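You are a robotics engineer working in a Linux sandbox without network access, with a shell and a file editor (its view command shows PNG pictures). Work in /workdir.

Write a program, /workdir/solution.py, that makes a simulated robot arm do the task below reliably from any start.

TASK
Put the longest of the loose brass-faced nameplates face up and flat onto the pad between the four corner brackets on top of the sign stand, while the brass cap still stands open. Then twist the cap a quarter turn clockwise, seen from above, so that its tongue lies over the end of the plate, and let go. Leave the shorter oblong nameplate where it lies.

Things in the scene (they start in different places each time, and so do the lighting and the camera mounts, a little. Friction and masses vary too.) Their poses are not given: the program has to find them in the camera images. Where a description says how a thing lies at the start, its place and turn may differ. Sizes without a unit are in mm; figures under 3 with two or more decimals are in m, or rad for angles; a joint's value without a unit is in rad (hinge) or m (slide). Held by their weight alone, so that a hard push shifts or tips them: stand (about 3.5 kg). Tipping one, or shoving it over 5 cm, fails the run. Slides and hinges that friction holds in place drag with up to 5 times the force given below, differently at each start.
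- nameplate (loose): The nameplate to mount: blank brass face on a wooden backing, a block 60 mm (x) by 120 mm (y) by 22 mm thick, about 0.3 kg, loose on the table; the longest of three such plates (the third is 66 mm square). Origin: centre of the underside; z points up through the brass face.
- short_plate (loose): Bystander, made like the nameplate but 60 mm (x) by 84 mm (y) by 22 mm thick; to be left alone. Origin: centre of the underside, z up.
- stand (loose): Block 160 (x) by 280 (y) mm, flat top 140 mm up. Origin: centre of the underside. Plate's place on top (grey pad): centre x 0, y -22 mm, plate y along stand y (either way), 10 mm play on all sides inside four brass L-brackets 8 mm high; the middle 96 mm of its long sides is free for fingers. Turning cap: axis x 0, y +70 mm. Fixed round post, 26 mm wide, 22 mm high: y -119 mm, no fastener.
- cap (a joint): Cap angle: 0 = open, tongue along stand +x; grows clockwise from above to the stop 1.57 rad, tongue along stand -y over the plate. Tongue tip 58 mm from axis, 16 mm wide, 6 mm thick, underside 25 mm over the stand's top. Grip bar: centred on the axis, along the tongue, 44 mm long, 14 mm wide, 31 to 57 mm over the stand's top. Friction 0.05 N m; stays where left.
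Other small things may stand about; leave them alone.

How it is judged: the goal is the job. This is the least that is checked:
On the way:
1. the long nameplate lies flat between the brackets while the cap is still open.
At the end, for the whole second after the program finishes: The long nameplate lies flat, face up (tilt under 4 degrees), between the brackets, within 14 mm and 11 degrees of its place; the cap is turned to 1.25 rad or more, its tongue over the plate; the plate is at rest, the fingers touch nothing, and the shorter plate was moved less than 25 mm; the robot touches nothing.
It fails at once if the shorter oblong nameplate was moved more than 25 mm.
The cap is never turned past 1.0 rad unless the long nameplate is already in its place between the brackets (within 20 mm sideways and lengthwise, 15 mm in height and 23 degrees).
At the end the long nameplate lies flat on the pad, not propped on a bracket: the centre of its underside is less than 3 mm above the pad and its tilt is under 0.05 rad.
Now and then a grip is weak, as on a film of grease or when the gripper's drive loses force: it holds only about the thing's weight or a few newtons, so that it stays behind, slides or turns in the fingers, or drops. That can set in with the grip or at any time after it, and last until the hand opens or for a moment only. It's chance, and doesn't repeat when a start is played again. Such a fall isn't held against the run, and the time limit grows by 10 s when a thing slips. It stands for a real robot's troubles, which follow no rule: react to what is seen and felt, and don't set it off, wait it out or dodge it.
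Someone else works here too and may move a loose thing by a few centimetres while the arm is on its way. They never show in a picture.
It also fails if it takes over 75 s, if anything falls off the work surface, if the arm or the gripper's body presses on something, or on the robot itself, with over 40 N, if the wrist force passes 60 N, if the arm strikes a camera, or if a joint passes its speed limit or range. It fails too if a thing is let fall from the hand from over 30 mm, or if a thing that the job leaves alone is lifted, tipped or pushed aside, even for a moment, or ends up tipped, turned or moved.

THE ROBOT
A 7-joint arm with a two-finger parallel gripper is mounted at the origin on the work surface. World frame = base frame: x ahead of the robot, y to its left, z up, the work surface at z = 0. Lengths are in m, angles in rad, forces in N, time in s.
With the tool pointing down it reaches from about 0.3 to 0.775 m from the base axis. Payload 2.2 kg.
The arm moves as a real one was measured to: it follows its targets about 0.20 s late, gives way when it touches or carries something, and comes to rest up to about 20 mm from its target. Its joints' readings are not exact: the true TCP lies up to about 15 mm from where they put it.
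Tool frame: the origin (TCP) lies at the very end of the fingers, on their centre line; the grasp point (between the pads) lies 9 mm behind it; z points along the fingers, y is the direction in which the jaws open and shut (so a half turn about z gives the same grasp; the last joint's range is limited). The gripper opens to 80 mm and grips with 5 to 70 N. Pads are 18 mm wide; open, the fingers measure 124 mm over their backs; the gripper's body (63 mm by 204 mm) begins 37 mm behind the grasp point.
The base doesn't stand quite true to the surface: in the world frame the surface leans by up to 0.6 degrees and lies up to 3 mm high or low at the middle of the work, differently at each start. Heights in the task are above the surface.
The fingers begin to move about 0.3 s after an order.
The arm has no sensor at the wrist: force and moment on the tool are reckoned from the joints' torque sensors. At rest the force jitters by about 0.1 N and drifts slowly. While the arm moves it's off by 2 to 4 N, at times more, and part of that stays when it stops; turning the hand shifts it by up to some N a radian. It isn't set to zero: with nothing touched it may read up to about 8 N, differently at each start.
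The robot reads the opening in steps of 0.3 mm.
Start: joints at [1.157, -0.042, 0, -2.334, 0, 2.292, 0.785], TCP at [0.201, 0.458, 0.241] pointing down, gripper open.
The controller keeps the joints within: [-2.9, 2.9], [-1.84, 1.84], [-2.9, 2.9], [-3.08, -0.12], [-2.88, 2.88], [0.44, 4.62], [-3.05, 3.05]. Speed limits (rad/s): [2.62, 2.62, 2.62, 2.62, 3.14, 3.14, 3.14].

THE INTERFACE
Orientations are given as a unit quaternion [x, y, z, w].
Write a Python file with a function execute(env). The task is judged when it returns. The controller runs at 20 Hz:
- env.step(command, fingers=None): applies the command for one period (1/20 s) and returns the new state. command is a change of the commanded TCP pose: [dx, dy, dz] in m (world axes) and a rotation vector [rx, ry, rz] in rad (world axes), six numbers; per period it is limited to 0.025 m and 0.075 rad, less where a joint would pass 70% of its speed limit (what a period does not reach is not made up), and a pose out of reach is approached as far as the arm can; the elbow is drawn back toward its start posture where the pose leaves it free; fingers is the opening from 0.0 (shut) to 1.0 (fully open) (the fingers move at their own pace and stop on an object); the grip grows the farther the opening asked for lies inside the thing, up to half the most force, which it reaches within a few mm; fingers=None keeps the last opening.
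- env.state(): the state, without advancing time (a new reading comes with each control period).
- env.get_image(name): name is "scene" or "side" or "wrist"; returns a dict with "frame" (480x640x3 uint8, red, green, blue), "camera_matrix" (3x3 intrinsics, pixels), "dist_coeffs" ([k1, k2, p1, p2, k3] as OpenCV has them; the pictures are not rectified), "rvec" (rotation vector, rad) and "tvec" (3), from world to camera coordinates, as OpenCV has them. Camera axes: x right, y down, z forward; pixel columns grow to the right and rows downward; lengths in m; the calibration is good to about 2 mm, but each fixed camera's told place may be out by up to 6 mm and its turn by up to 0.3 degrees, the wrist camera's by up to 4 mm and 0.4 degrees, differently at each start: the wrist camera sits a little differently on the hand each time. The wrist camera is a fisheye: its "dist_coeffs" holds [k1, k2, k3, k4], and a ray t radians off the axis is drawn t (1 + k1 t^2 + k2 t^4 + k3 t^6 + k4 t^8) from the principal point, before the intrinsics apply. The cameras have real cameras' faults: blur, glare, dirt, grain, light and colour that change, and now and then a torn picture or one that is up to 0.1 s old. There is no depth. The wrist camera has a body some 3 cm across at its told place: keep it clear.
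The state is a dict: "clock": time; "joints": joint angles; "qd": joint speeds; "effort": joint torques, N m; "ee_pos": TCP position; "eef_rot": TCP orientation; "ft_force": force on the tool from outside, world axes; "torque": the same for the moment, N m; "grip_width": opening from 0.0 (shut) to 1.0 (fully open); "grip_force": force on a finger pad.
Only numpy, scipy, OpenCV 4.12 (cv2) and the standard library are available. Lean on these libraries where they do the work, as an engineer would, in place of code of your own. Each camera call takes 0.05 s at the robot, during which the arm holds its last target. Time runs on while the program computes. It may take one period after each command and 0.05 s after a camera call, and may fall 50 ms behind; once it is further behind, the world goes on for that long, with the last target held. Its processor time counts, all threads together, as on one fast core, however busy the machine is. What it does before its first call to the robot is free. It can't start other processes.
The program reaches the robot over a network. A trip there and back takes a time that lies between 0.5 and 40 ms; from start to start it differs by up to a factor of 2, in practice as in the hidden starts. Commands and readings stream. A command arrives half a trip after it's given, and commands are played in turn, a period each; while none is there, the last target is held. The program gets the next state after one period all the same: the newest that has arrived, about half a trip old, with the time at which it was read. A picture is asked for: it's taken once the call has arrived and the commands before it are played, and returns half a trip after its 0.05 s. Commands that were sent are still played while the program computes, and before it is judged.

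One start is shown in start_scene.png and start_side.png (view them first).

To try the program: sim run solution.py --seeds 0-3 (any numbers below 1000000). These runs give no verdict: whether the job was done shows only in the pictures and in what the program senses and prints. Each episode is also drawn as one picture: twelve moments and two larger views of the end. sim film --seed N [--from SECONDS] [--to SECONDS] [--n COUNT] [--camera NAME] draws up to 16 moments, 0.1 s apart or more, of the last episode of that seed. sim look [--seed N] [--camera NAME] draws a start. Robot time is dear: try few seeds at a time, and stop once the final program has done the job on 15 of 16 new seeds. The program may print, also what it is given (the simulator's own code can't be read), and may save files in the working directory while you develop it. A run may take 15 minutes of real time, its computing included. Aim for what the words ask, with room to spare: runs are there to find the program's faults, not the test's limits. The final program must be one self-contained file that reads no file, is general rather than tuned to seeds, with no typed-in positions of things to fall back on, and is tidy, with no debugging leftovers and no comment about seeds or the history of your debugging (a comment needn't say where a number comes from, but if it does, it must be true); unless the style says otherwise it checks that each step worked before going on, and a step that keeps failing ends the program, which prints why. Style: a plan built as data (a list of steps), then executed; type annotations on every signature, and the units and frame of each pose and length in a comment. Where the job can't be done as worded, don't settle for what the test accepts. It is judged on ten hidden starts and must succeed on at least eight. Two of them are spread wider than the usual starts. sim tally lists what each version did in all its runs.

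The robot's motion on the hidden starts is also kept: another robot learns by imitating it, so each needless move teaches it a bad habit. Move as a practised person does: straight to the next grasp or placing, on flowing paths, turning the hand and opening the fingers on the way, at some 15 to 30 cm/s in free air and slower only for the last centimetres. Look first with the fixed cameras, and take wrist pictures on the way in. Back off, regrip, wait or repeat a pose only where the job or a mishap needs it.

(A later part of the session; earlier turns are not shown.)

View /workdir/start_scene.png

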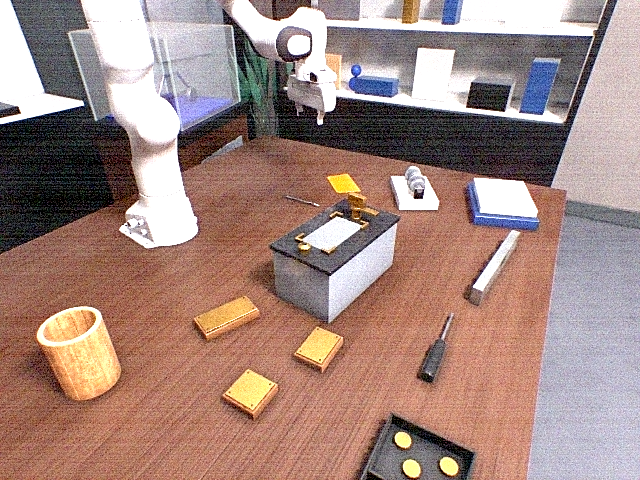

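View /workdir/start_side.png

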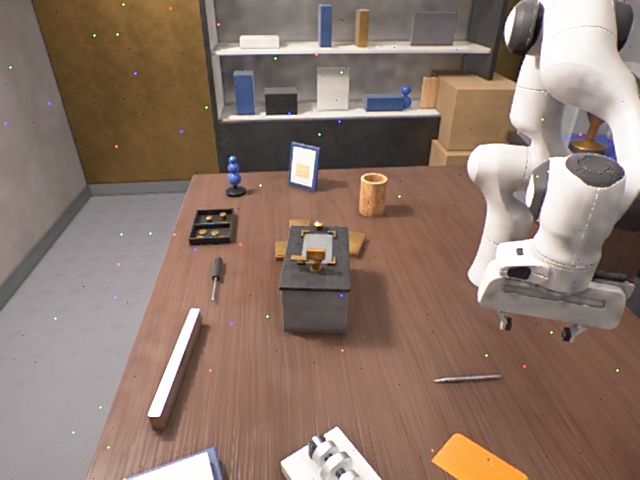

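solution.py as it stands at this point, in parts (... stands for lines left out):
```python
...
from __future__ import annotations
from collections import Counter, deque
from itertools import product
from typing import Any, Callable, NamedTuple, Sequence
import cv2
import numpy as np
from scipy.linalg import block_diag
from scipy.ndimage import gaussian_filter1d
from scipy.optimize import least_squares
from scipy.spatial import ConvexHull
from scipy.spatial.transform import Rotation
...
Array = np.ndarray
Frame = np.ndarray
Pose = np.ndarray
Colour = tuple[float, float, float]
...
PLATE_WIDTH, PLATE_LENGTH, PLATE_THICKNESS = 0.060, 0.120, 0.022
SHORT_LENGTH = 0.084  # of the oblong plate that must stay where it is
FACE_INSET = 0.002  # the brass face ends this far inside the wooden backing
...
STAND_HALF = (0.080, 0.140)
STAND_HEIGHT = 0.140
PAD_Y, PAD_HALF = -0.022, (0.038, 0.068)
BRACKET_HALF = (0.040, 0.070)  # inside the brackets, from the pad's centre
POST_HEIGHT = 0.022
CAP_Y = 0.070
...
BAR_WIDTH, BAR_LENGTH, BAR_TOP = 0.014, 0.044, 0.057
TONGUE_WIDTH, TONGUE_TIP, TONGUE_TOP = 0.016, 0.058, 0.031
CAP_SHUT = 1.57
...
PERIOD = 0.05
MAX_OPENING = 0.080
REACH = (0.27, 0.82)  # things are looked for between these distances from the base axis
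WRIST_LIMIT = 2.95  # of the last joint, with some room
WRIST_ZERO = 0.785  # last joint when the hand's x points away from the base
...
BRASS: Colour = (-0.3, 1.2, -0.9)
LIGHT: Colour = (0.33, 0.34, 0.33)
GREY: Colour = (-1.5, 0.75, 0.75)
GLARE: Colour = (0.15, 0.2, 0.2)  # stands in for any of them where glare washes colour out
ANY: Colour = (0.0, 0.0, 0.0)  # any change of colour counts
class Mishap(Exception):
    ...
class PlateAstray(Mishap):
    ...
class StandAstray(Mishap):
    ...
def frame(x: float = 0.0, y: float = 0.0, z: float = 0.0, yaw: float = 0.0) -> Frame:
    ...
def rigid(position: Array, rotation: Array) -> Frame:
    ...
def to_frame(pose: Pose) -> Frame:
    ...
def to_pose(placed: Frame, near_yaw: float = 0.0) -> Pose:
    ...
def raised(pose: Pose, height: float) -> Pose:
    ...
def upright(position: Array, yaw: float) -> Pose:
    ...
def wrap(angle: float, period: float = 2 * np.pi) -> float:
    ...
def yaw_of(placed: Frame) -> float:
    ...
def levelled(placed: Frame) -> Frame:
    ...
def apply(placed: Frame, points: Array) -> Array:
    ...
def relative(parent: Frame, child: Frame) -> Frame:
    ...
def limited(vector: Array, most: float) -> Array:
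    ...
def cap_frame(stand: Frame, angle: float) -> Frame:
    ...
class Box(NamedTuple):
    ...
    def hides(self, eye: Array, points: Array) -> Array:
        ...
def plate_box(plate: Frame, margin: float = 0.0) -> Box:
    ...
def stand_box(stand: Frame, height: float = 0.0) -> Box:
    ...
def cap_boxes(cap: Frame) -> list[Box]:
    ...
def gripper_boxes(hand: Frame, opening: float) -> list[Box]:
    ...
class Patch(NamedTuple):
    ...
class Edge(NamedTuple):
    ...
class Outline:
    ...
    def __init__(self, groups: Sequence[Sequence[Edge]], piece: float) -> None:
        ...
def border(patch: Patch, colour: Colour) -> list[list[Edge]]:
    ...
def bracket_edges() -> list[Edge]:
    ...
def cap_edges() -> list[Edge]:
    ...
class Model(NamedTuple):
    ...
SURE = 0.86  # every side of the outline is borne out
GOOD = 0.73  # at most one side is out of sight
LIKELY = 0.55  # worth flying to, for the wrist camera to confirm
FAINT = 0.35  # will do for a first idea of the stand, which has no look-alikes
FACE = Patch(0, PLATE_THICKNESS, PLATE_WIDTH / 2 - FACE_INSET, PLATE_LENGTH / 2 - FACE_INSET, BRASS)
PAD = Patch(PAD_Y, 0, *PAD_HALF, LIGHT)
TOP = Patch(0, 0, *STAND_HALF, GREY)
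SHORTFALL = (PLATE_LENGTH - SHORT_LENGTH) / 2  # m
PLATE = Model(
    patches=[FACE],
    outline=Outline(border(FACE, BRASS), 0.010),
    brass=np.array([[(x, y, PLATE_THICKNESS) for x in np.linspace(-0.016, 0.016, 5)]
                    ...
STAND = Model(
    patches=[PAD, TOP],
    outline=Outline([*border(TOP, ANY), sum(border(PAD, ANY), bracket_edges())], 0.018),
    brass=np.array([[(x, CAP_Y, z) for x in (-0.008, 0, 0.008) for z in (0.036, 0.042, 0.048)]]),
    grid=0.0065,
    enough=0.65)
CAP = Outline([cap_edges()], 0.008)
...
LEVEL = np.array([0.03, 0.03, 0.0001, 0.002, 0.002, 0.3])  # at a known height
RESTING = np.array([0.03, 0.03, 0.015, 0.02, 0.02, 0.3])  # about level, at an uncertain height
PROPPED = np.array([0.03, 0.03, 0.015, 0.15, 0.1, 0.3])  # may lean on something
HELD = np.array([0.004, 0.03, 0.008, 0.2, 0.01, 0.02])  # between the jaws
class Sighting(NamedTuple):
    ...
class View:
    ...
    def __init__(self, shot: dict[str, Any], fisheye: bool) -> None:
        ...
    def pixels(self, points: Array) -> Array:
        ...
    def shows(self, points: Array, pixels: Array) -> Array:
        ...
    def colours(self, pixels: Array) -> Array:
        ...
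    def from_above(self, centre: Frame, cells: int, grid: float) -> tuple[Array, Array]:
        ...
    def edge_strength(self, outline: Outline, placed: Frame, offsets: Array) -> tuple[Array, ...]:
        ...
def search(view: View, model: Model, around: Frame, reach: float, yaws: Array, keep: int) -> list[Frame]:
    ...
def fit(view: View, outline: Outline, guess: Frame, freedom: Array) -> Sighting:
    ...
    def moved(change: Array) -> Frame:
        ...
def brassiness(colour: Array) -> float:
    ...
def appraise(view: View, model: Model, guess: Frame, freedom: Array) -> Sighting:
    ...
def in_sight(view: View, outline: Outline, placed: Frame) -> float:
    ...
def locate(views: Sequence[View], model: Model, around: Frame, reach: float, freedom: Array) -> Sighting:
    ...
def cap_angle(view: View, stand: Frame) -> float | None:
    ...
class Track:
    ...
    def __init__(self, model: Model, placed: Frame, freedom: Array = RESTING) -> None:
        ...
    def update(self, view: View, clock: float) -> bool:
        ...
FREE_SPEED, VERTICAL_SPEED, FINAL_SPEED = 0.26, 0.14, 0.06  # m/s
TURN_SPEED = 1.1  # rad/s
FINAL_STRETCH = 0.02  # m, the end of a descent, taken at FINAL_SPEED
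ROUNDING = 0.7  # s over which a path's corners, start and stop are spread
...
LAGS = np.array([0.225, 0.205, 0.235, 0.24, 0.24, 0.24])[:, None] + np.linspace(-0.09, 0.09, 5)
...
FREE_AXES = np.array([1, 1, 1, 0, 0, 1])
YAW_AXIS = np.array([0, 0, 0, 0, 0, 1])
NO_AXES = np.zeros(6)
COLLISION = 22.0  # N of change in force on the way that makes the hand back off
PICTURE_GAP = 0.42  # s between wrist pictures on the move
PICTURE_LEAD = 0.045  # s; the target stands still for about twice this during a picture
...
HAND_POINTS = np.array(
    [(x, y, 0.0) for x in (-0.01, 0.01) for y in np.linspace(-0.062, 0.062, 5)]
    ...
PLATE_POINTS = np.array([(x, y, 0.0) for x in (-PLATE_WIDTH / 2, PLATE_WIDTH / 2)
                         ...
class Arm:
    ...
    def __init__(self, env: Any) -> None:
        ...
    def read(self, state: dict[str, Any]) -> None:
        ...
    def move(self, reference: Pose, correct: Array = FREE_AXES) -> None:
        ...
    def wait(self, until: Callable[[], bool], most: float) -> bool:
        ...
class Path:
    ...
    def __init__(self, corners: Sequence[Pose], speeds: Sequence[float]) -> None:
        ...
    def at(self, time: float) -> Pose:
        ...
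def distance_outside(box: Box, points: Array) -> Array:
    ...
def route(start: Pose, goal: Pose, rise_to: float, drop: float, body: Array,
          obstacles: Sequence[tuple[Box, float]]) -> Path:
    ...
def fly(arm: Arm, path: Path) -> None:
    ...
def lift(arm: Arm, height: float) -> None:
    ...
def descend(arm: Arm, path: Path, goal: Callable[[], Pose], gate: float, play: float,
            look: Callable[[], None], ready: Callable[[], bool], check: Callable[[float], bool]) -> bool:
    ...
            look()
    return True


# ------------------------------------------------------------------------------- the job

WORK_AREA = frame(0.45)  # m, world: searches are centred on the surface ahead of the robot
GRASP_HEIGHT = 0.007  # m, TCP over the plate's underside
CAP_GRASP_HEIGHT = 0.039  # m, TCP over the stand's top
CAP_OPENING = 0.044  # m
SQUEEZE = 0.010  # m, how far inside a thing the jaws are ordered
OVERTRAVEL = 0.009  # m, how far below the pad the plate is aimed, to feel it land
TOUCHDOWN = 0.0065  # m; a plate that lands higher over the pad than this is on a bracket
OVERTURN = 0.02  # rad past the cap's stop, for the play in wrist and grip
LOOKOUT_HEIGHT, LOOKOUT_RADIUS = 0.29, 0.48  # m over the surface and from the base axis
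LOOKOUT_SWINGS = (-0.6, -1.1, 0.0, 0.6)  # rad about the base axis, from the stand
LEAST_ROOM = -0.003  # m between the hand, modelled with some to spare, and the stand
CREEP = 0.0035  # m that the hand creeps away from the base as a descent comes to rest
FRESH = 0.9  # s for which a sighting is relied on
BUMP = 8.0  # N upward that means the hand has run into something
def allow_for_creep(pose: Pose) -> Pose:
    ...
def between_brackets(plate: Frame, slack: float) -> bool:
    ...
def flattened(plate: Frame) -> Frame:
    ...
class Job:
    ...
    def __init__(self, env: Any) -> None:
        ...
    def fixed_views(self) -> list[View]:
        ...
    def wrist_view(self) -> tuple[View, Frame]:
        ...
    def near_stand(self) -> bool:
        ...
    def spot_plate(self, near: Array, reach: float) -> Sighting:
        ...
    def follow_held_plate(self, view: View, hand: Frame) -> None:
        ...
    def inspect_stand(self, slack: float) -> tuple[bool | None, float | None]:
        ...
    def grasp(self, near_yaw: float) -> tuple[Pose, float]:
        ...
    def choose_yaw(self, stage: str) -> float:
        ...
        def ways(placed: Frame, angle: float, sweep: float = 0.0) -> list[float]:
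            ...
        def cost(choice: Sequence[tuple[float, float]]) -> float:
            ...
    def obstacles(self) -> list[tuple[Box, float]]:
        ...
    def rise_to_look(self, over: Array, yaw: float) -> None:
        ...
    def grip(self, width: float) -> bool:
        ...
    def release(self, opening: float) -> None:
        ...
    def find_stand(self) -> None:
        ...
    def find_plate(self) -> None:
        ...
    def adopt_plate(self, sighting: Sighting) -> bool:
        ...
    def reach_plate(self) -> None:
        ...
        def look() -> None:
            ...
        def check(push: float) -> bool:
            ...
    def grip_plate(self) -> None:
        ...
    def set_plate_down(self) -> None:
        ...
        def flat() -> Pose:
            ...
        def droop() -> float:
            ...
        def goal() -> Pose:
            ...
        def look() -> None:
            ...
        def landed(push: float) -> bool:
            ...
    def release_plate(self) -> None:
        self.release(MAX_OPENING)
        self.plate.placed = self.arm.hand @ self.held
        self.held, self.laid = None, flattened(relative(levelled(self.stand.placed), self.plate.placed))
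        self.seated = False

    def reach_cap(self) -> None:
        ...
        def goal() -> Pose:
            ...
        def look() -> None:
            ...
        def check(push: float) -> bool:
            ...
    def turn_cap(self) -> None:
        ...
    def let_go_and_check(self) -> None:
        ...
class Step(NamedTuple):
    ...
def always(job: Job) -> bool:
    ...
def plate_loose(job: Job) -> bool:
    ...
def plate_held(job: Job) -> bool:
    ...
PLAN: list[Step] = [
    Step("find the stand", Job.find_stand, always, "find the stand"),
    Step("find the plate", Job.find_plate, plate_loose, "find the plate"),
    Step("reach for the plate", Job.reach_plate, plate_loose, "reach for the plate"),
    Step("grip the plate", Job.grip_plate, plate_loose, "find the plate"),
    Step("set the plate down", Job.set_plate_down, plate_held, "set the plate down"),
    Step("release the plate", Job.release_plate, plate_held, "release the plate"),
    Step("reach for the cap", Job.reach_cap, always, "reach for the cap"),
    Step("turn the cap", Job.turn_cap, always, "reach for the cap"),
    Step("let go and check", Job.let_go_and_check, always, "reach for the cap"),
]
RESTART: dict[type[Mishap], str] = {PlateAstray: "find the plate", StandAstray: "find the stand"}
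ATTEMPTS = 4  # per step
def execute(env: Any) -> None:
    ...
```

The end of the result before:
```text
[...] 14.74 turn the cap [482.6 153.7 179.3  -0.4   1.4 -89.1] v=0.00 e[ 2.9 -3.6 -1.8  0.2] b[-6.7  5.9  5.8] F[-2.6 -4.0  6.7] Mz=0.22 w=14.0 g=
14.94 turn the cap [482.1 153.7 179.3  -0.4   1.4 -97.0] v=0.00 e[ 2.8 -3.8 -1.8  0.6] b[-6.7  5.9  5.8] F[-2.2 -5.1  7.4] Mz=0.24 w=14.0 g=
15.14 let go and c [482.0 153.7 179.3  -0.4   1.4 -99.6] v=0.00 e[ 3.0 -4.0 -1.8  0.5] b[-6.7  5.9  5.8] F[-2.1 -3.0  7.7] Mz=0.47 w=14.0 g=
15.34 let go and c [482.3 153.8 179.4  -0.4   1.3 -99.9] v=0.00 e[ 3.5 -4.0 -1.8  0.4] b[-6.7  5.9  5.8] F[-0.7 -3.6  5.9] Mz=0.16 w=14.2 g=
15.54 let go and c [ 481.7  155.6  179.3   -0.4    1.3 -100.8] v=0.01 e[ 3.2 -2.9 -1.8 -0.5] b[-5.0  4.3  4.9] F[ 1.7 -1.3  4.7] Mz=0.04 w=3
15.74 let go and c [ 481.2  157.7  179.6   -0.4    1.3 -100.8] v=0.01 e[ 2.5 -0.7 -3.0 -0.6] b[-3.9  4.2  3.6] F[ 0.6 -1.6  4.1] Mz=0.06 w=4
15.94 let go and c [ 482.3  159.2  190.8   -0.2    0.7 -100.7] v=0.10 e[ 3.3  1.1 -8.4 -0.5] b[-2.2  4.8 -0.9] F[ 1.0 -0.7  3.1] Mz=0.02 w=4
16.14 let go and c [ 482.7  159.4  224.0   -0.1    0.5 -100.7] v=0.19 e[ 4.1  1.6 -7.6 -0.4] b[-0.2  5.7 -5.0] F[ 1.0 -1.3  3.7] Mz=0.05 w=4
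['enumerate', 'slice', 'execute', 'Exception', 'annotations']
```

```bash
cd /workdir && python3 - <<'E'
s=open('solution.py').read()
def rep(a,b,n=1):
    global s
    assert s.count(a)==n,(a,s.count(a))
    s=s.replace(a,b)
rep('GRASP_HEIGHT = 0.007  #','GRASP_HEIGHT = 0.008  #')
rep('''        self.release(MAX_OPENING)
''','''        self.release(MAX_OPENING)
        self.arm.reference[2] = self.arm.pose[2]  # takes the pressure off
''')
open('solution.py','w').write(s)
E
sed -n '/^class Track/,/^# ----/p;/^def fly/,$p' solution.py
```

```text
class Track:
    """Where a thing is thought to be, kept up to date from wrist pictures."""

    def __init__(self, model: Model, placed: Frame, freedom: Array = RESTING) -> None:
        self.model, self.placed, self.freedom = model, placed, freedom
        self.seen_at = -np.inf  # s, clock of the last good sighting
        self.confirmed = False  # whether the wrist camera has told it from its look-alikes
        self.sighted: Frame = placed  # exactly as the last picture had it
        self.recent: deque[Array] = deque(maxlen=3)  # m, world

    def update(self, view: View, clock: float) -> bool:
        """Look for the thing at and near its place; say whether it was found."""
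        outline = self.model.outline
        guess = levelled(self.placed) if self.freedom is RESTING else self.placed
        if in_sight(view, outline, guess) < 0.3:
            return False
        best = fit(view, outline, guess, self.freedom)
        if best.quality < self.model.enough + 0.06:
            nearby = search(view, self.model, guess, 0.06, np.linspace(-0.45, 0.45, 7), 1)[0]
            best = max(best, fit(view, outline, nearby, self.freedom), key=lambda sighting: sighting.quality)
        if best.quality < self.model.enough:
            return False
        if not self.confirmed:
            rivals = [fit(view, rival, best.placed, self.freedom).quality
                      for rival in self.model.rivals if in_sight(view, rival, best.placed) > 0.9]
            if max(rivals, default=0) > SURE:
                return False
            self.confirmed = bool(rivals) or not self.model.rivals
        self.sighted, self.placed, self.seen_at = best.placed, best.placed.copy(), clock
        position = self.placed[:3, 3]
        if self.freedom is RESTING:
            # A level thing that seems to lean shows how far the joints misread the hand's tilt.
            lean = limited(np.cross(self.placed[:3, 2], (0, 0, 1)), 0.04)
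            position += 0.8 * np.cross(lean, position - view.tcp)
        # A picture may be stale or misread, so a single one counts for little unless the thing has moved.
        if self.recent and np.hypot(*(position - self.recent[-1])[:2]) > 0.015:
            self.recent.clear()
        self.recent.append(position.copy())
        if len(self.recent) == 3:
            typical = np.median(self.recent, axis=0)
            position[:] = typical + np.r_[limited((position - typical)[:2], 0.0025), 0]
        return True


# -------------------------------------------------------------------------------- motion
def fly(arm: Arm, path: Path) -> None:
    """Follow a path through free air."""
    started = arm.clock - PERIOD
    while arm.clock - started < path.duration:
        arm.move(path.at(arm.clock - started))


def lift(arm: Arm, height: float) -> None:
    """Raise the hand straight up by height (m)."""
    start = raised(arm.reference, max(0.0, arm.error[2]))
    fly(arm, Path([start, raised(start, height)], [0.2]))


def descend(arm: Arm, path: Path, goal: Callable[[], Pose], gate: float, play: float,
            look: Callable[[], None], ready: Callable[[], bool], check: Callable[[float], bool]) -> bool:
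    """Fly a path that ends in a descent, bending it toward goal() as look() improves that.

    The hand only goes lower than `gate` (m) over the goal when ready() holds and it is
    within `play` (m) sideways. check(push) is asked every period, with the upward force (N)
    that has built up below the gate, and ends the motion by returning True. Returns
    False if the hand could not be lined up, or ran into something and backed off.
    """
    gate_time = path.times[path.poses[:, 2] > path.poses[-1, 2] + gate].max(initial=0.0)
    settle = 0.7 if np.hypot(*(path.poses[-1] - path.poses[0])[:2]) < 0.06 else 0.0  # s; a short hop overshoots
    shift: Pose = np.zeros(6)
    time, pace, waited, clock, looked_at = 0.0, 1.0 if gate_time > 0 else 0.0, 0.0, arm.clock - PERIOD, arm.clock
    lifts = deque([arm.force[2]], maxlen=8)
    cleared, push, unloaded = False, 0.0, arm.force.copy()
    while time < path.duration:
        elapsed, clock = min(arm.clock - clock, 3 * PERIOD), arm.clock
        miss = goal() - path.poses[-1] - shift
        shift += np.r_[limited(0.3 * miss[:3], 0.007), limited(0.3 * miss[3:], 0.04)]
        if cleared and np.hypot(*miss[:2]) > 0.012:
            return False
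        at_gate = time >= gate_time - 0.12 and not cleared
        if at_gate:
            off = miss + arm.error
            cleared = waited >= settle and ready() and np.hypot(*off[:2]) + 0.04 * abs(off[5]) < play * (1 + waited / 2)
            waited += elapsed
            if waited > 2.5:
                return False
        pace += 0.4 * (float(cleared or not at_gate) - pace)
        time += pace * elapsed
        looking = time < gate_time + 0.25 and clock - looked_at > PICTURE_GAP - PERIOD
        arm.move(path.at(time + looking * pace * PICTURE_LEAD) + shift, FREE_AXES if push < 2.5 else NO_AXES)
        if time < gate_time + 0.2:
            lifts.append(arm.force[2])
        push = arm.force[2] - np.median(lifts) if cleared else 0.0
        if check(push):
            break
        if np.linalg.norm(arm.force - unloaded) > COLLISION:
            arm.reference = arm.pose * FREE_AXES
            lift(arm, 0.04)
            return False
        if looking:
            looked_at = clock
            look()
    return True


# ------------------------------------------------------------------------------- the job

WORK_AREA = frame(0.45)  # m, world: searches are centred on the surface ahead of the robot
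GRASP_HEIGHT = 0.008  # m, TCP over the plate's underside
CAP_GRASP_HEIGHT = 0.039  # m, TCP over the stand's top
CAP_OPENING = 0.044  # m
SQUEEZE = 0.010  # m, how far inside a thing the jaws are ordered
OVERTRAVEL = 0.009  # m, how far below the pad the plate is aimed, to feel it land
TOUCHDOWN = 0.0065  # m; a plate that lands higher over the pad than this is on a bracket
OVERTURN = 0.02  # rad past the cap's stop, for the play in wrist and grip
LOOKOUT_HEIGHT, LOOKOUT_RADIUS = 0.29, 0.48  # m over the surface and from the base axis
LOOKOUT_SWINGS = (-0.6, -1.1, 0.0, 0.6)  # rad about the base axis, from the stand
LEAST_ROOM = -0.003  # m between the hand, modelled with some to spare, and the stand
CREEP = 0.0035  # m that the hand creeps away from the base as a descent comes to rest
FRESH = 0.9  # s for which a sighting is relied on
BUMP = 8.0  # N upward that means the hand has run into something


def allow_for_creep(pose: Pose) -> Pose:
    """Where to aim a descent for it to end at this pose."""
    return pose - np.r_[CREEP * pose[:2] / np.hypot(*pose[:2]), 0, 0, 0, 0]


def between_brackets(plate: Frame, slack: float) -> bool:
    """Whether a plate (stand frame) lies on the pad and inside the brackets, give or take slack (m)."""
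    rim = apply(plate, PLATE_POINTS) - (0, PAD_Y, 0)
    return bool((abs(rim[:, :2]) < np.add(BRACKET_HALF, slack)).all() and abs(rim[:, 2].mean()) < 0.007)


def flattened(plate: Frame) -> Frame:
    """A plate's frame (stand frame) laid flat on the stand's top."""
    return frame(*plate[:2, 3], 0, yaw_of(plate))


class Job:
    """What is known of the scene, and the actions that the plan is made of."""

    def __init__(self, env: Any) -> None:
        self.env = env
        self.arm = Arm(env)
        self.mount: Frame = relative(self.arm.hand, View(env.get_image("wrist"), True).camera)  # in the hand frame
        self.first_views = self.fixed_views()
        self.stand: Track | None = None
        self.plate: Track | None = None
        self.held: Frame | None = None  # the plate in the hand frame, while it is held
        self.laid: Frame | None = None  # the plate in the stand frame, once it is let go on the pad
        self.seated = False  # whether it has since been seen between the brackets
        self.bumped = False  # whether it was lifted again for landing too high
        self.grip_at = 0.0  # m from the plate's middle toward world +y, where the fingers are best put
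        self.cap_angle = 0.0  # rad

    # Seeing

    def fixed_views(self) -> list[View]:
        return [View(self.env.get_image(name), False) for name in ("scene", "side")]

    def wrist_view(self) -> tuple[View, Frame]:
        """A wrist picture, and the hand's frame that goes with it."""
        view = View(self.env.get_image("wrist"), True)
        hand = view.camera @ np.linalg.inv(self.mount)
        view.blockers, view.tcp = gripper_boxes(hand, self.arm.width), hand[:3, 3]
        return view, hand

    def near_stand(self) -> bool:
        """Whether the wrist camera is close enough to measure the stand."""
        return bool(np.hypot(*(self.arm.hand - self.stand.placed)[:2, 3]) < 0.33)

    def spot_plate(self, near: Array, reach: float) -> Sighting:
        """Search a wrist picture for the plate: on the stand, or within reach (m) of x, y (m, world)."""
        view, hand = self.wrist_view()
        if self.near_stand():
            self.stand.update(view, self.arm.clock)
        top = levelled(self.stand.placed)
        view.blockers.append(stand_box(top, -0.004))
        best = Sighting(top, 0.0)
        if hand[2, 3] > top[2, 3]:
            found = locate([view], PLATE, top @ frame(z=0.004), 0.15, PROPPED)
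            on_stand = relative(top, found.placed)
            lowest = apply(on_stand, PLATE_POINTS)[:, 2].min()
            if abs(lowest) < 0.018 and (abs(on_stand[:2, 3]) < STAND_HALF).all():
                best = found
        if best.quality < SURE:
            surface = frame(*near, top[2, 3] - STAND_HEIGHT)
            found = locate([view], PLATE, surface, reach, PROPPED)
            lowest = apply(relative(surface, found.placed), PLATE_POINTS)[:, 2].min()
            if abs(lowest) < 0.03 and found.quality > best.quality:
                best = found
        return best

    def follow_held_plate(self, view: View, hand: Frame) -> None:
        """Update how the plate sits between the jaws, where it may have slid or turned."""
        for slide, pitch in ((0, 0), (0, 0.22), (0, -0.22), (0.02, 0), (-0.02, 0), (0, 0.45), (0, -0.45)):
            slip = frame(z=0.009) @ to_frame(np.array([slide, 0, 0, 0, pitch, 0])) @ frame(z=-0.009)
            placed, quality = fit(view, PLATE.outline, hand @ slip @ self.held, HELD)
            if quality > GOOD:
                self.held = relative(hand, placed)
                return

    def inspect_stand(self, slack: float) -> tuple[bool | None, float | None]:
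        """From one wrist picture: whether the plate is seated, and the cap's angle (rad); None if unseen."""
        view, _ = self.wrist_view()
        gripper = view.blockers
        view.blockers = [*gripper, plate_box(self.stand.placed @ self.laid, 0.003)]
        if not self.stand.update(view, self.arm.clock):
            return None, None
        stand, view.blockers = self.stand.sighted, gripper
        angle = cap_angle(view, stand)
        view.blockers = [*gripper, *cap_boxes(cap_frame(stand, angle or self.cap_angle))]
        plate, quality = fit(view, PLATE.outline, stand @ self.laid, LEVEL)
        return between_brackets(relative(stand, plate), slack) if quality > GOOD else None, angle

    # Choosing poses

    def grasp(self, near_yaw: float) -> tuple[Pose, float]:
        """The grasp near a yaw (rad) that is closest to grip_at and clears the stand, and its room (m)."""
        plate, block = self.plate.placed, stand_box(self.stand.placed)
        yaw = near_yaw + wrap(yaw_of(plate) + np.pi / 2 - near_yaw, np.pi)
        options = []
        for slide in sorted(np.linspace(-0.032, 0.032, 17), key=lambda y: abs(y * np.sign(plate[1, 1]) - self.grip_at)):
            middle = apply(plate, np.array([0, slide, PLATE_THICKNESS / 2]))
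            pose = raised(upright(middle, yaw), GRASP_HEIGHT - PLATE_THICKNESS / 2)
            points = apply(to_frame(pose), HAND_POINTS)
            below_top = points[points[:, 2] < block.placed[2, 3] - 0.005]
            options.append((pose, distance_outside(block, below_top).min(initial=1.0)))
            if options[-1][1] > 0.016 - 0.2 * abs(slide):
                break
        return max(options, key=lambda option: option[1])

    def choose_yaw(self, stage: str) -> float:
        """The hand's yaw (rad) for the stage "grasp", "place" or "cap".

        Each can be done two ways round. The stages ahead are chosen together, for little
        turning within the last joint's range, room beside the stand and a view of the tongue.
        """
        cap = cap_frame(self.stand.placed, self.cap_angle)

        def ways(placed: Frame, angle: float, sweep: float = 0.0) -> list[float]:
            """Yaws at `angle` (rad) to a frame, give or take half turns, that leave room to sweep (rad)."""
            straight = WRIST_ZERO + np.arctan2(placed[1, 3], placed[0, 3])
            yaws = yaw_of(placed) + angle + np.pi * np.arange(-3, 4)
            return [yaw for yaw in yaws if max(abs(straight - yaw), abs(straight - yaw + sweep)) < WRIST_LIMIT]

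        def cost(choice: Sequence[tuple[float, float]]) -> float:
            yaws, penalties = np.transpose(choice)
            return abs(np.diff(yaws, prepend=self.arm.reference[5])).sum() + penalties.sum()

        stages = [[(yaw, 0.5 * (np.cos(yaw - yaw_of(cap)) < 0)) for yaw in ways(cap, 0, CAP_SHUT - self.cap_angle)]]
        if stage != "cap":
            stages.insert(0, [(yaw, 0.0) for yaw in ways(self.stand.placed, np.pi / 2)])
        if stage == "grasp":
            stages.insert(0, [(yaw, np.interp(self.grasp(yaw)[1], (-0.1, 0, 0.01, 0.03, 0.05), (140, 40, 12, 5, 0)))
                              for yaw in ways(self.plate.placed, np.pi / 2)])
        return min(product(*stages), key=cost)[0][0]

    def obstacles(self) -> list[tuple[Box, float]]:
        """The stand and its cap, each with the sideways margin (m) to pass it by."""
        stand = self.stand.placed
        if not self.stand.confirmed:
            return [(stand_box(stand, BAR_TOP + 0.005), 0.04)]
        return [(stand_box(stand, POST_HEIGHT), 0.03),
                *[(box, 0.012) for box in cap_boxes(cap_frame(stand, self.cap_angle))]]

    # Small moves

    def rise_to_look(self, over: Array, yaw: float) -> None:
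        """Take the wrist camera high over x, y (m, world), with the hand at yaw (rad)."""
        start, goal = self.arm.reference, upright(np.r_[over, LOOKOUT_HEIGHT], yaw)
        clear = raised(start, max(0.0, LOOKOUT_HEIGHT - 0.04 - start[2]))
        fly(self.arm, Path([start, clear, goal], [FREE_SPEED] * 2))
        self.arm.wait(lambda: np.linalg.norm(self.arm.pose[:3] - goal[:3]) < 0.012, 0.4)

    def grip(self, width: float) -> bool:
        """Close on something `width` (m) wide; say whether it is held firmly."""
        arm = self.arm
        arm.opening = width - SQUEEZE
        return arm.wait(lambda: arm.squeeze > 15 and abs(arm.width - width) < 0.003, 1.2)

    def release(self, opening: float) -> None:
        """Open the jaws toward `opening` (m) and return once they have let go."""
        arm = self.arm
        loose = min(arm.width + 0.001, opening - 0.001)
        arm.opening = opening
        if not arm.wait(lambda: arm.width > loose, 1.5):
            raise Mishap("the jaws did not open")

    # The plan's actions

    def find_stand(self) -> None:
        tops, here = WORK_AREA @ frame(z=STAND_HEIGHT), self.arm.reference
        placed, quality = Sighting(tops, 0.0) if self.stand else locate(self.first_views, STAND, tops, 0.4, LEVEL)
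        if quality < FAINT:
            self.rise_to_look(here[:2] if self.stand else tops[:2, 3], here[5])
            view, hand = self.wrist_view()
            if self.held is not None:
                view.blockers.append(plate_box(hand @ self.held, 0.002))
            placed, quality = locate([view], STAND, tops, 0.4, RESTING)
            if quality < LIKELY:
                placed, quality = locate(self.fixed_views(), STAND, tops, 0.4, LEVEL)
        if quality < FAINT:
            raise StandAstray("no camera shows the stand")
        self.stand = Track(STAND, placed)

    def find_plate(self) -> None:
        arm, stand = self.arm, self.stand.placed
        arm.opening = MAX_OPENING
        if self.plate is None:
            for view in self.first_views:
                view.blockers = [stand_box(stand)]
            placed, quality = locate(self.first_views, PLATE, WORK_AREA, 0.6, LEVEL)
            if quality > LIKELY:
                self.plate = Track(PLATE, placed)
                return
        else:
            arm.wait(lambda: arm.width > MAX_OPENING - 0.004, 1.0)
            last = self.plate.placed[:2, 3]
            for height in (0.0, 0.08):
                if height:
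                    lift(arm, height)
                if self.adopt_plate(self.spot_plate(last, 0.2)):
                    return
        for swing in LOOKOUT_SWINGS:
            azimuth = np.arctan2(stand[1, 3], stand[0, 3]) + swing
            spot = LOOKOUT_RADIUS * np.array([np.cos(azimuth), np.sin(azimuth)])
            self.rise_to_look(spot, azimuth)
            if self.adopt_plate(self.spot_plate(spot, 0.45)):
                return
        raise PlateAstray("no camera shows the long plate lying face up")

    def adopt_plate(self, sighting: Sighting) -> bool:
        """Take a wrist sighting as the plate's place if it is good enough; say whether it was."""
        if sighting.quality < GOOD:
            return False
        self.plate = Track(PLATE, sighting.placed, PROPPED)
        on_stand = relative(self.stand.sighted, sighting.placed)
        if between_brackets(on_stand, 0.0):
            self.laid = flattened(on_stand)
        return True

    def reach_plate(self) -> None:
        arm, plate = self.arm, self.plate
        goal, room = self.grasp(self.choose_yaw("grasp"))
        if room < LEAST_ROOM and plate.confirmed:
            raise PlateAstray("the plate lies too close to the stand to be grasped")
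        misses = 0

        def look() -> None:
            nonlocal goal, misses
            near = np.linalg.norm(arm.pose[:3] - goal[:3]) < 0.33
            new_stand = not self.stand.confirmed and self.near_stand()
            if not (near or new_stand):
                return
            view, _ = self.wrist_view()
            if new_stand and in_sight(view, STAND.outline, self.stand.placed) > 0.85:
                self.stand.update(view, arm.clock)
            view.blockers.append(stand_box(self.stand.placed, -0.004))
            if near and plate.update(view, arm.clock):
                misses = 0
                goal, room = self.grasp(goal[5])
                if room < LEAST_ROOM:
                    raise Mishap("the plate now lies too close to the stand for this grasp")
            elif near and in_sight(view, PLATE.outline, plate.placed) > 0.9:
                misses += 1
                if misses > 2:
                    raise PlateAstray("the long plate is not where it was seen")

        def check(push: float) -> bool:
            if push > BUMP and arm.pose[2] > goal[2] + 0.008:
                arm.opening, self.grip_at = MAX_OPENING, -0.024 if self.grip_at > 0 else 0.024
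                lift(arm, 0.04)
                raise PlateAstray("a finger landed on something")
            if arm.reference[2] < goal[2] + 0.004:
                arm.opening = PLATE_WIDTH - SQUEEZE  # the fingers start to move as the hand arrives
            return push > BUMP

        path = route(arm.reference, goal, goal[2] + 0.045, 0.08, HAND_POINTS, self.obstacles())
        if not descend(arm, path, lambda: allow_for_creep(goal), 0.032, 0.005, look,
                       lambda: plate.confirmed and arm.clock - plate.seen_at < FRESH, check):
            raise PlateAstray("could not line up over the plate")

    def grip_plate(self) -> None:
        if not self.grip(PLATE_WIDTH):
            raise PlateAstray(f"no firm grip: {self.arm.width * 1000:.0f} mm at {self.arm.squeeze:.0f} N")
        along, _, below = relative(self.arm.hand, self.plate.placed)[:3, 3]
        self.held = frame(along, 0, below, np.pi / 2)

    def set_plate_down(self) -> None:
        arm, stand = self.arm, self.stand
        yaw = self.choose_yaw("place")
        middle = np.array([0, 0, PLATE_THICKNESS / 2])  # m, plate frame
        pushed = 0.0  # N
        stand.recent.clear()

        def flat() -> Pose:
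            """The hand's pose with the plate flat in its place."""
            aligned = yaw + wrap(yaw_of(stand.placed) + np.pi / 2 - yaw, np.pi)
            pose = upright(apply(stand.placed, middle + (0, PAD_Y, 0)), aligned)
            pose[:3] -= to_frame(pose)[:3, :3] @ apply(self.held, middle)
            return pose

        def droop() -> float:
            """How far (m) the plate's low end hangs down if it has turned between the jaws."""
            return max(0.0, abs(self.held[2, 1]) * PLATE_LENGTH / 2 - 0.004)

        def goal() -> Pose:
            return allow_for_creep(raised(flat(), droop() - OVERTRAVEL))

        def look() -> None:
            if np.hypot(*(arm.pose - goal())[:2]) < 0.22:
                view, hand = self.wrist_view()
                self.follow_held_plate(view, hand)
                view.blockers.append(plate_box(hand @ self.held, 0.002))
                stand.update(view, arm.clock)

        def landed(push: float) -> bool:
            nonlocal pushed
            pushed, height = push, arm.pose[2] - flat()[2]
            if arm.width < PLATE_WIDTH - 0.005:
                self.plate.placed, self.held = arm.hand @ self.held, None
                raise PlateAstray("the plate slipped out of the jaws")
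            if push > BUMP and height > droop() + TOUCHDOWN * (1 + self.bumped):
                self.bumped = True
                lift(arm, 0.03)
                raise Mishap("the plate came down on something beside the pad")
            return push > (3 if height < TOUCHDOWN else 1.5 * BUMP)

        body = np.r_[HAND_POINTS, apply(self.held, PLATE_POINTS)]
        path = route(arm.reference, goal(), min(arm.reference[2] + 0.04, goal()[2] + 0.06), 0.07,
                     body, self.obstacles())
        if not descend(arm, path, goal, 0.033, 0.0045, look, lambda: arm.clock - stand.seen_at < FRESH, landed):
            raise StandAstray("could not line up over the pad")
        unloaded = arm.force[2] - pushed
        while not landed(arm.force[2] - unloaded):
            if arm.reference[2] < flat()[2] - 0.035:
                raise StandAstray("the plate did not meet the pad")
            arm.move(raised(arm.reference, -0.04 * PERIOD), NO_AXES)
        # A light pressure stays on, so that the plate does not slide while the jaws start to open.
        arm.reference[2] = arm.pose[2] - OVERTRAVEL

    def release_plate(self) -> None:
        self.release(MAX_OPENING)
        self.arm.reference[2] = self.arm.pose[2]  # takes the pressure off
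        self.plate.placed = self.arm.hand @ self.held
        self.held, self.laid = None, flattened(relative(levelled(self.stand.placed), self.plate.placed))
        self.seated = False

    def reach_cap(self) -> None:
        arm, stand = self.arm, self.stand
        yaw = self.choose_yaw("cap")
        angles: list[float] = []  # rad
        votes = 0  # pictures that show the plate seated, less those that show it not to be

        def goal() -> Pose:
            cap = cap_frame(stand.placed, self.cap_angle)
            return upright(apply(cap, np.array([0, 0, CAP_GRASP_HEIGHT])), yaw + wrap(yaw_of(cap) - yaw, np.pi))

        def look() -> None:
            nonlocal votes
            if arm.pose[2] < stand.placed[2, 3] + PLATE_THICKNESS:
                return
            seated, angle = self.inspect_stand(0.001)
            if angle is not None:
                angles.append(angle)
                self.cap_angle = float(np.median(angles[-3:]))
            if seated is not None:
                votes += 1 if seated else -1
                self.seated = votes > 0
            if votes == -2:
                self.laid = None
                raise PlateAstray("the plate does not lie between the brackets")

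        def check(push: float) -> bool:
            height = arm.pose[2] - goal()[2]
            if push > BUMP and height > 0.007:
                arm.opening = CAP_OPENING
                lift(arm, 0.03)
                raise Mishap("a finger landed on the cap")
            if height > 0.02:
                arm.opening = CAP_OPENING
            if arm.opening == CAP_OPENING and self.seated and angles and arm.reference[2] < goal()[2] + 0.008:
                arm.opening = BAR_WIDTH - SQUEEZE  # the fingers start to move as the hand arrives
            return push > BUMP

        path = route(arm.reference, goal(), goal()[2] + 0.005, 0.048, HAND_POINTS, self.obstacles())
        if descend(arm, path, goal, 0.028, 0.004, look,
                   lambda: self.seated and bool(angles) and arm.clock - stand.seen_at < FRESH, check):
            return
        arm.opening = CAP_OPENING
        if self.seated or arm.clock - stand.seen_at > FRESH:
            raise StandAstray("could not line up over the cap")
        self.laid = None
        raise PlateAstray("the plate is not seen between the brackets")

    def turn_cap(self) -> None:
        arm = self.arm
        if not self.grip(BAR_WIDTH):
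            felt = f"{arm.width * 1000:.0f} mm at {arm.squeeze:.0f} N"
            self.release(CAP_OPENING)
            raise Mishap(f"no firm grip on the cap: {felt}")
        start = arm.reference.copy()
        expected = start[5] - (CAP_SHUT - self.cap_angle)
        shut = expected + wrap(yaw_of(cap_frame(self.stand.placed, CAP_SHUT + OVERTURN)) - expected, np.pi)
        path = Path([start, np.r_[start[:5], shut]], [FINAL_SPEED])
        started, free, give = arm.clock - PERIOD, arm.force.copy(), np.zeros(6)
        while arm.clock - started < path.duration + 0.5 and arm.pose[5] > shut + 0.04:
            # Yield to sideways force, so that the hand turns about the cap's own axis.
            strain = (arm.force - free)[:2]
            give[:2] += 1e-4 * (strain - limited(strain, 5.0))
            arm.move(path.at(arm.clock - started) + give, YAW_AXIS)
            if arm.width > BAR_WIDTH + 0.008:  # the bar stays behind and pries the jaws apart
                arm.reference[5] = arm.pose[5]
                break
        self.cap_angle = float(np.clip(CAP_SHUT - (arm.pose[5] - shut), 0, CAP_SHUT))

    def let_go_and_check(self) -> None:
        self.release(CAP_OPENING)
        lift(self.arm, 0.07)
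        angle, doubts = None, 0
        for _ in range(4):
            seated, seen = self.inspect_stand(0.004)
            angle, doubts = seen or angle, doubts + (seated is False)
            if angle is not None and angle > CAP_SHUT - 0.18 and seated is not False:
                self.cap_angle = angle
                return
        if angle is None:
            raise StandAstray("the cap is not to be seen")
        self.cap_angle = angle
        raise Mishap("the plate has left its place" if doubts > 2 else f"the cap stands at only {angle:.2f} rad")


class Step(NamedTuple):
    name: str
    action: Callable[[Job], None]
    needed: Callable[[Job], bool]
    retry_from: str  # where to go on after a mishap that leaves the plate and stand in place


def always(job: Job) -> bool:
    return True


def plate_loose(job: Job) -> bool:
    return job.held is None and job.laid is None


def plate_held(job: Job) -> bool:
    return job.held is not None


PLAN: list[Step] = [
    Step("find the stand", Job.find_stand, always, "find the stand"),
    Step("find the plate", Job.find_plate, plate_loose, "find the plate"),
    Step("reach for the plate", Job.reach_plate, plate_loose, "reach for the plate"),
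    Step("grip the plate", Job.grip_plate, plate_loose, "find the plate"),
    Step("set the plate down", Job.set_plate_down, plate_held, "set the plate down"),
    Step("release the plate", Job.release_plate, plate_held, "release the plate"),
    Step("reach for the cap", Job.reach_cap, always, "reach for the cap"),
    Step("turn the cap", Job.turn_cap, always, "reach for the cap"),
    Step("let go and check", Job.let_go_and_check, always, "reach for the cap"),
]
RESTART: dict[type[Mishap], str] = {PlateAstray: "find the plate", StandAstray: "find the stand"}
ATTEMPTS = 4  # per step


def execute(env: Any) -> None:
    job = Job(env)
    names = [step.name for step in PLAN]
    failures: Counter[str] = Counter()
    index = 0
    while index < len(PLAN):
        step = PLAN[index]
        index += 1
        try:
            if step.needed(job):
                step.action(job)
        except Mishap as mishap:
            failures[step.name] += 1
            print(f"{job.arm.clock:.1f} s, {step.name}: {mishap}")
            if failures[step.name] == ATTEMPTS:
                print(f"Giving up: '{step.name}' failed {ATTEMPTS} times.")
                return
            index = names.index(RESTART.get(type(mishap), step.retry_from))
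    print(f"Done at {job.arm.clock:.1f} s: plate between the brackets, cap at {job.cap_angle:.2f} rad.")
```

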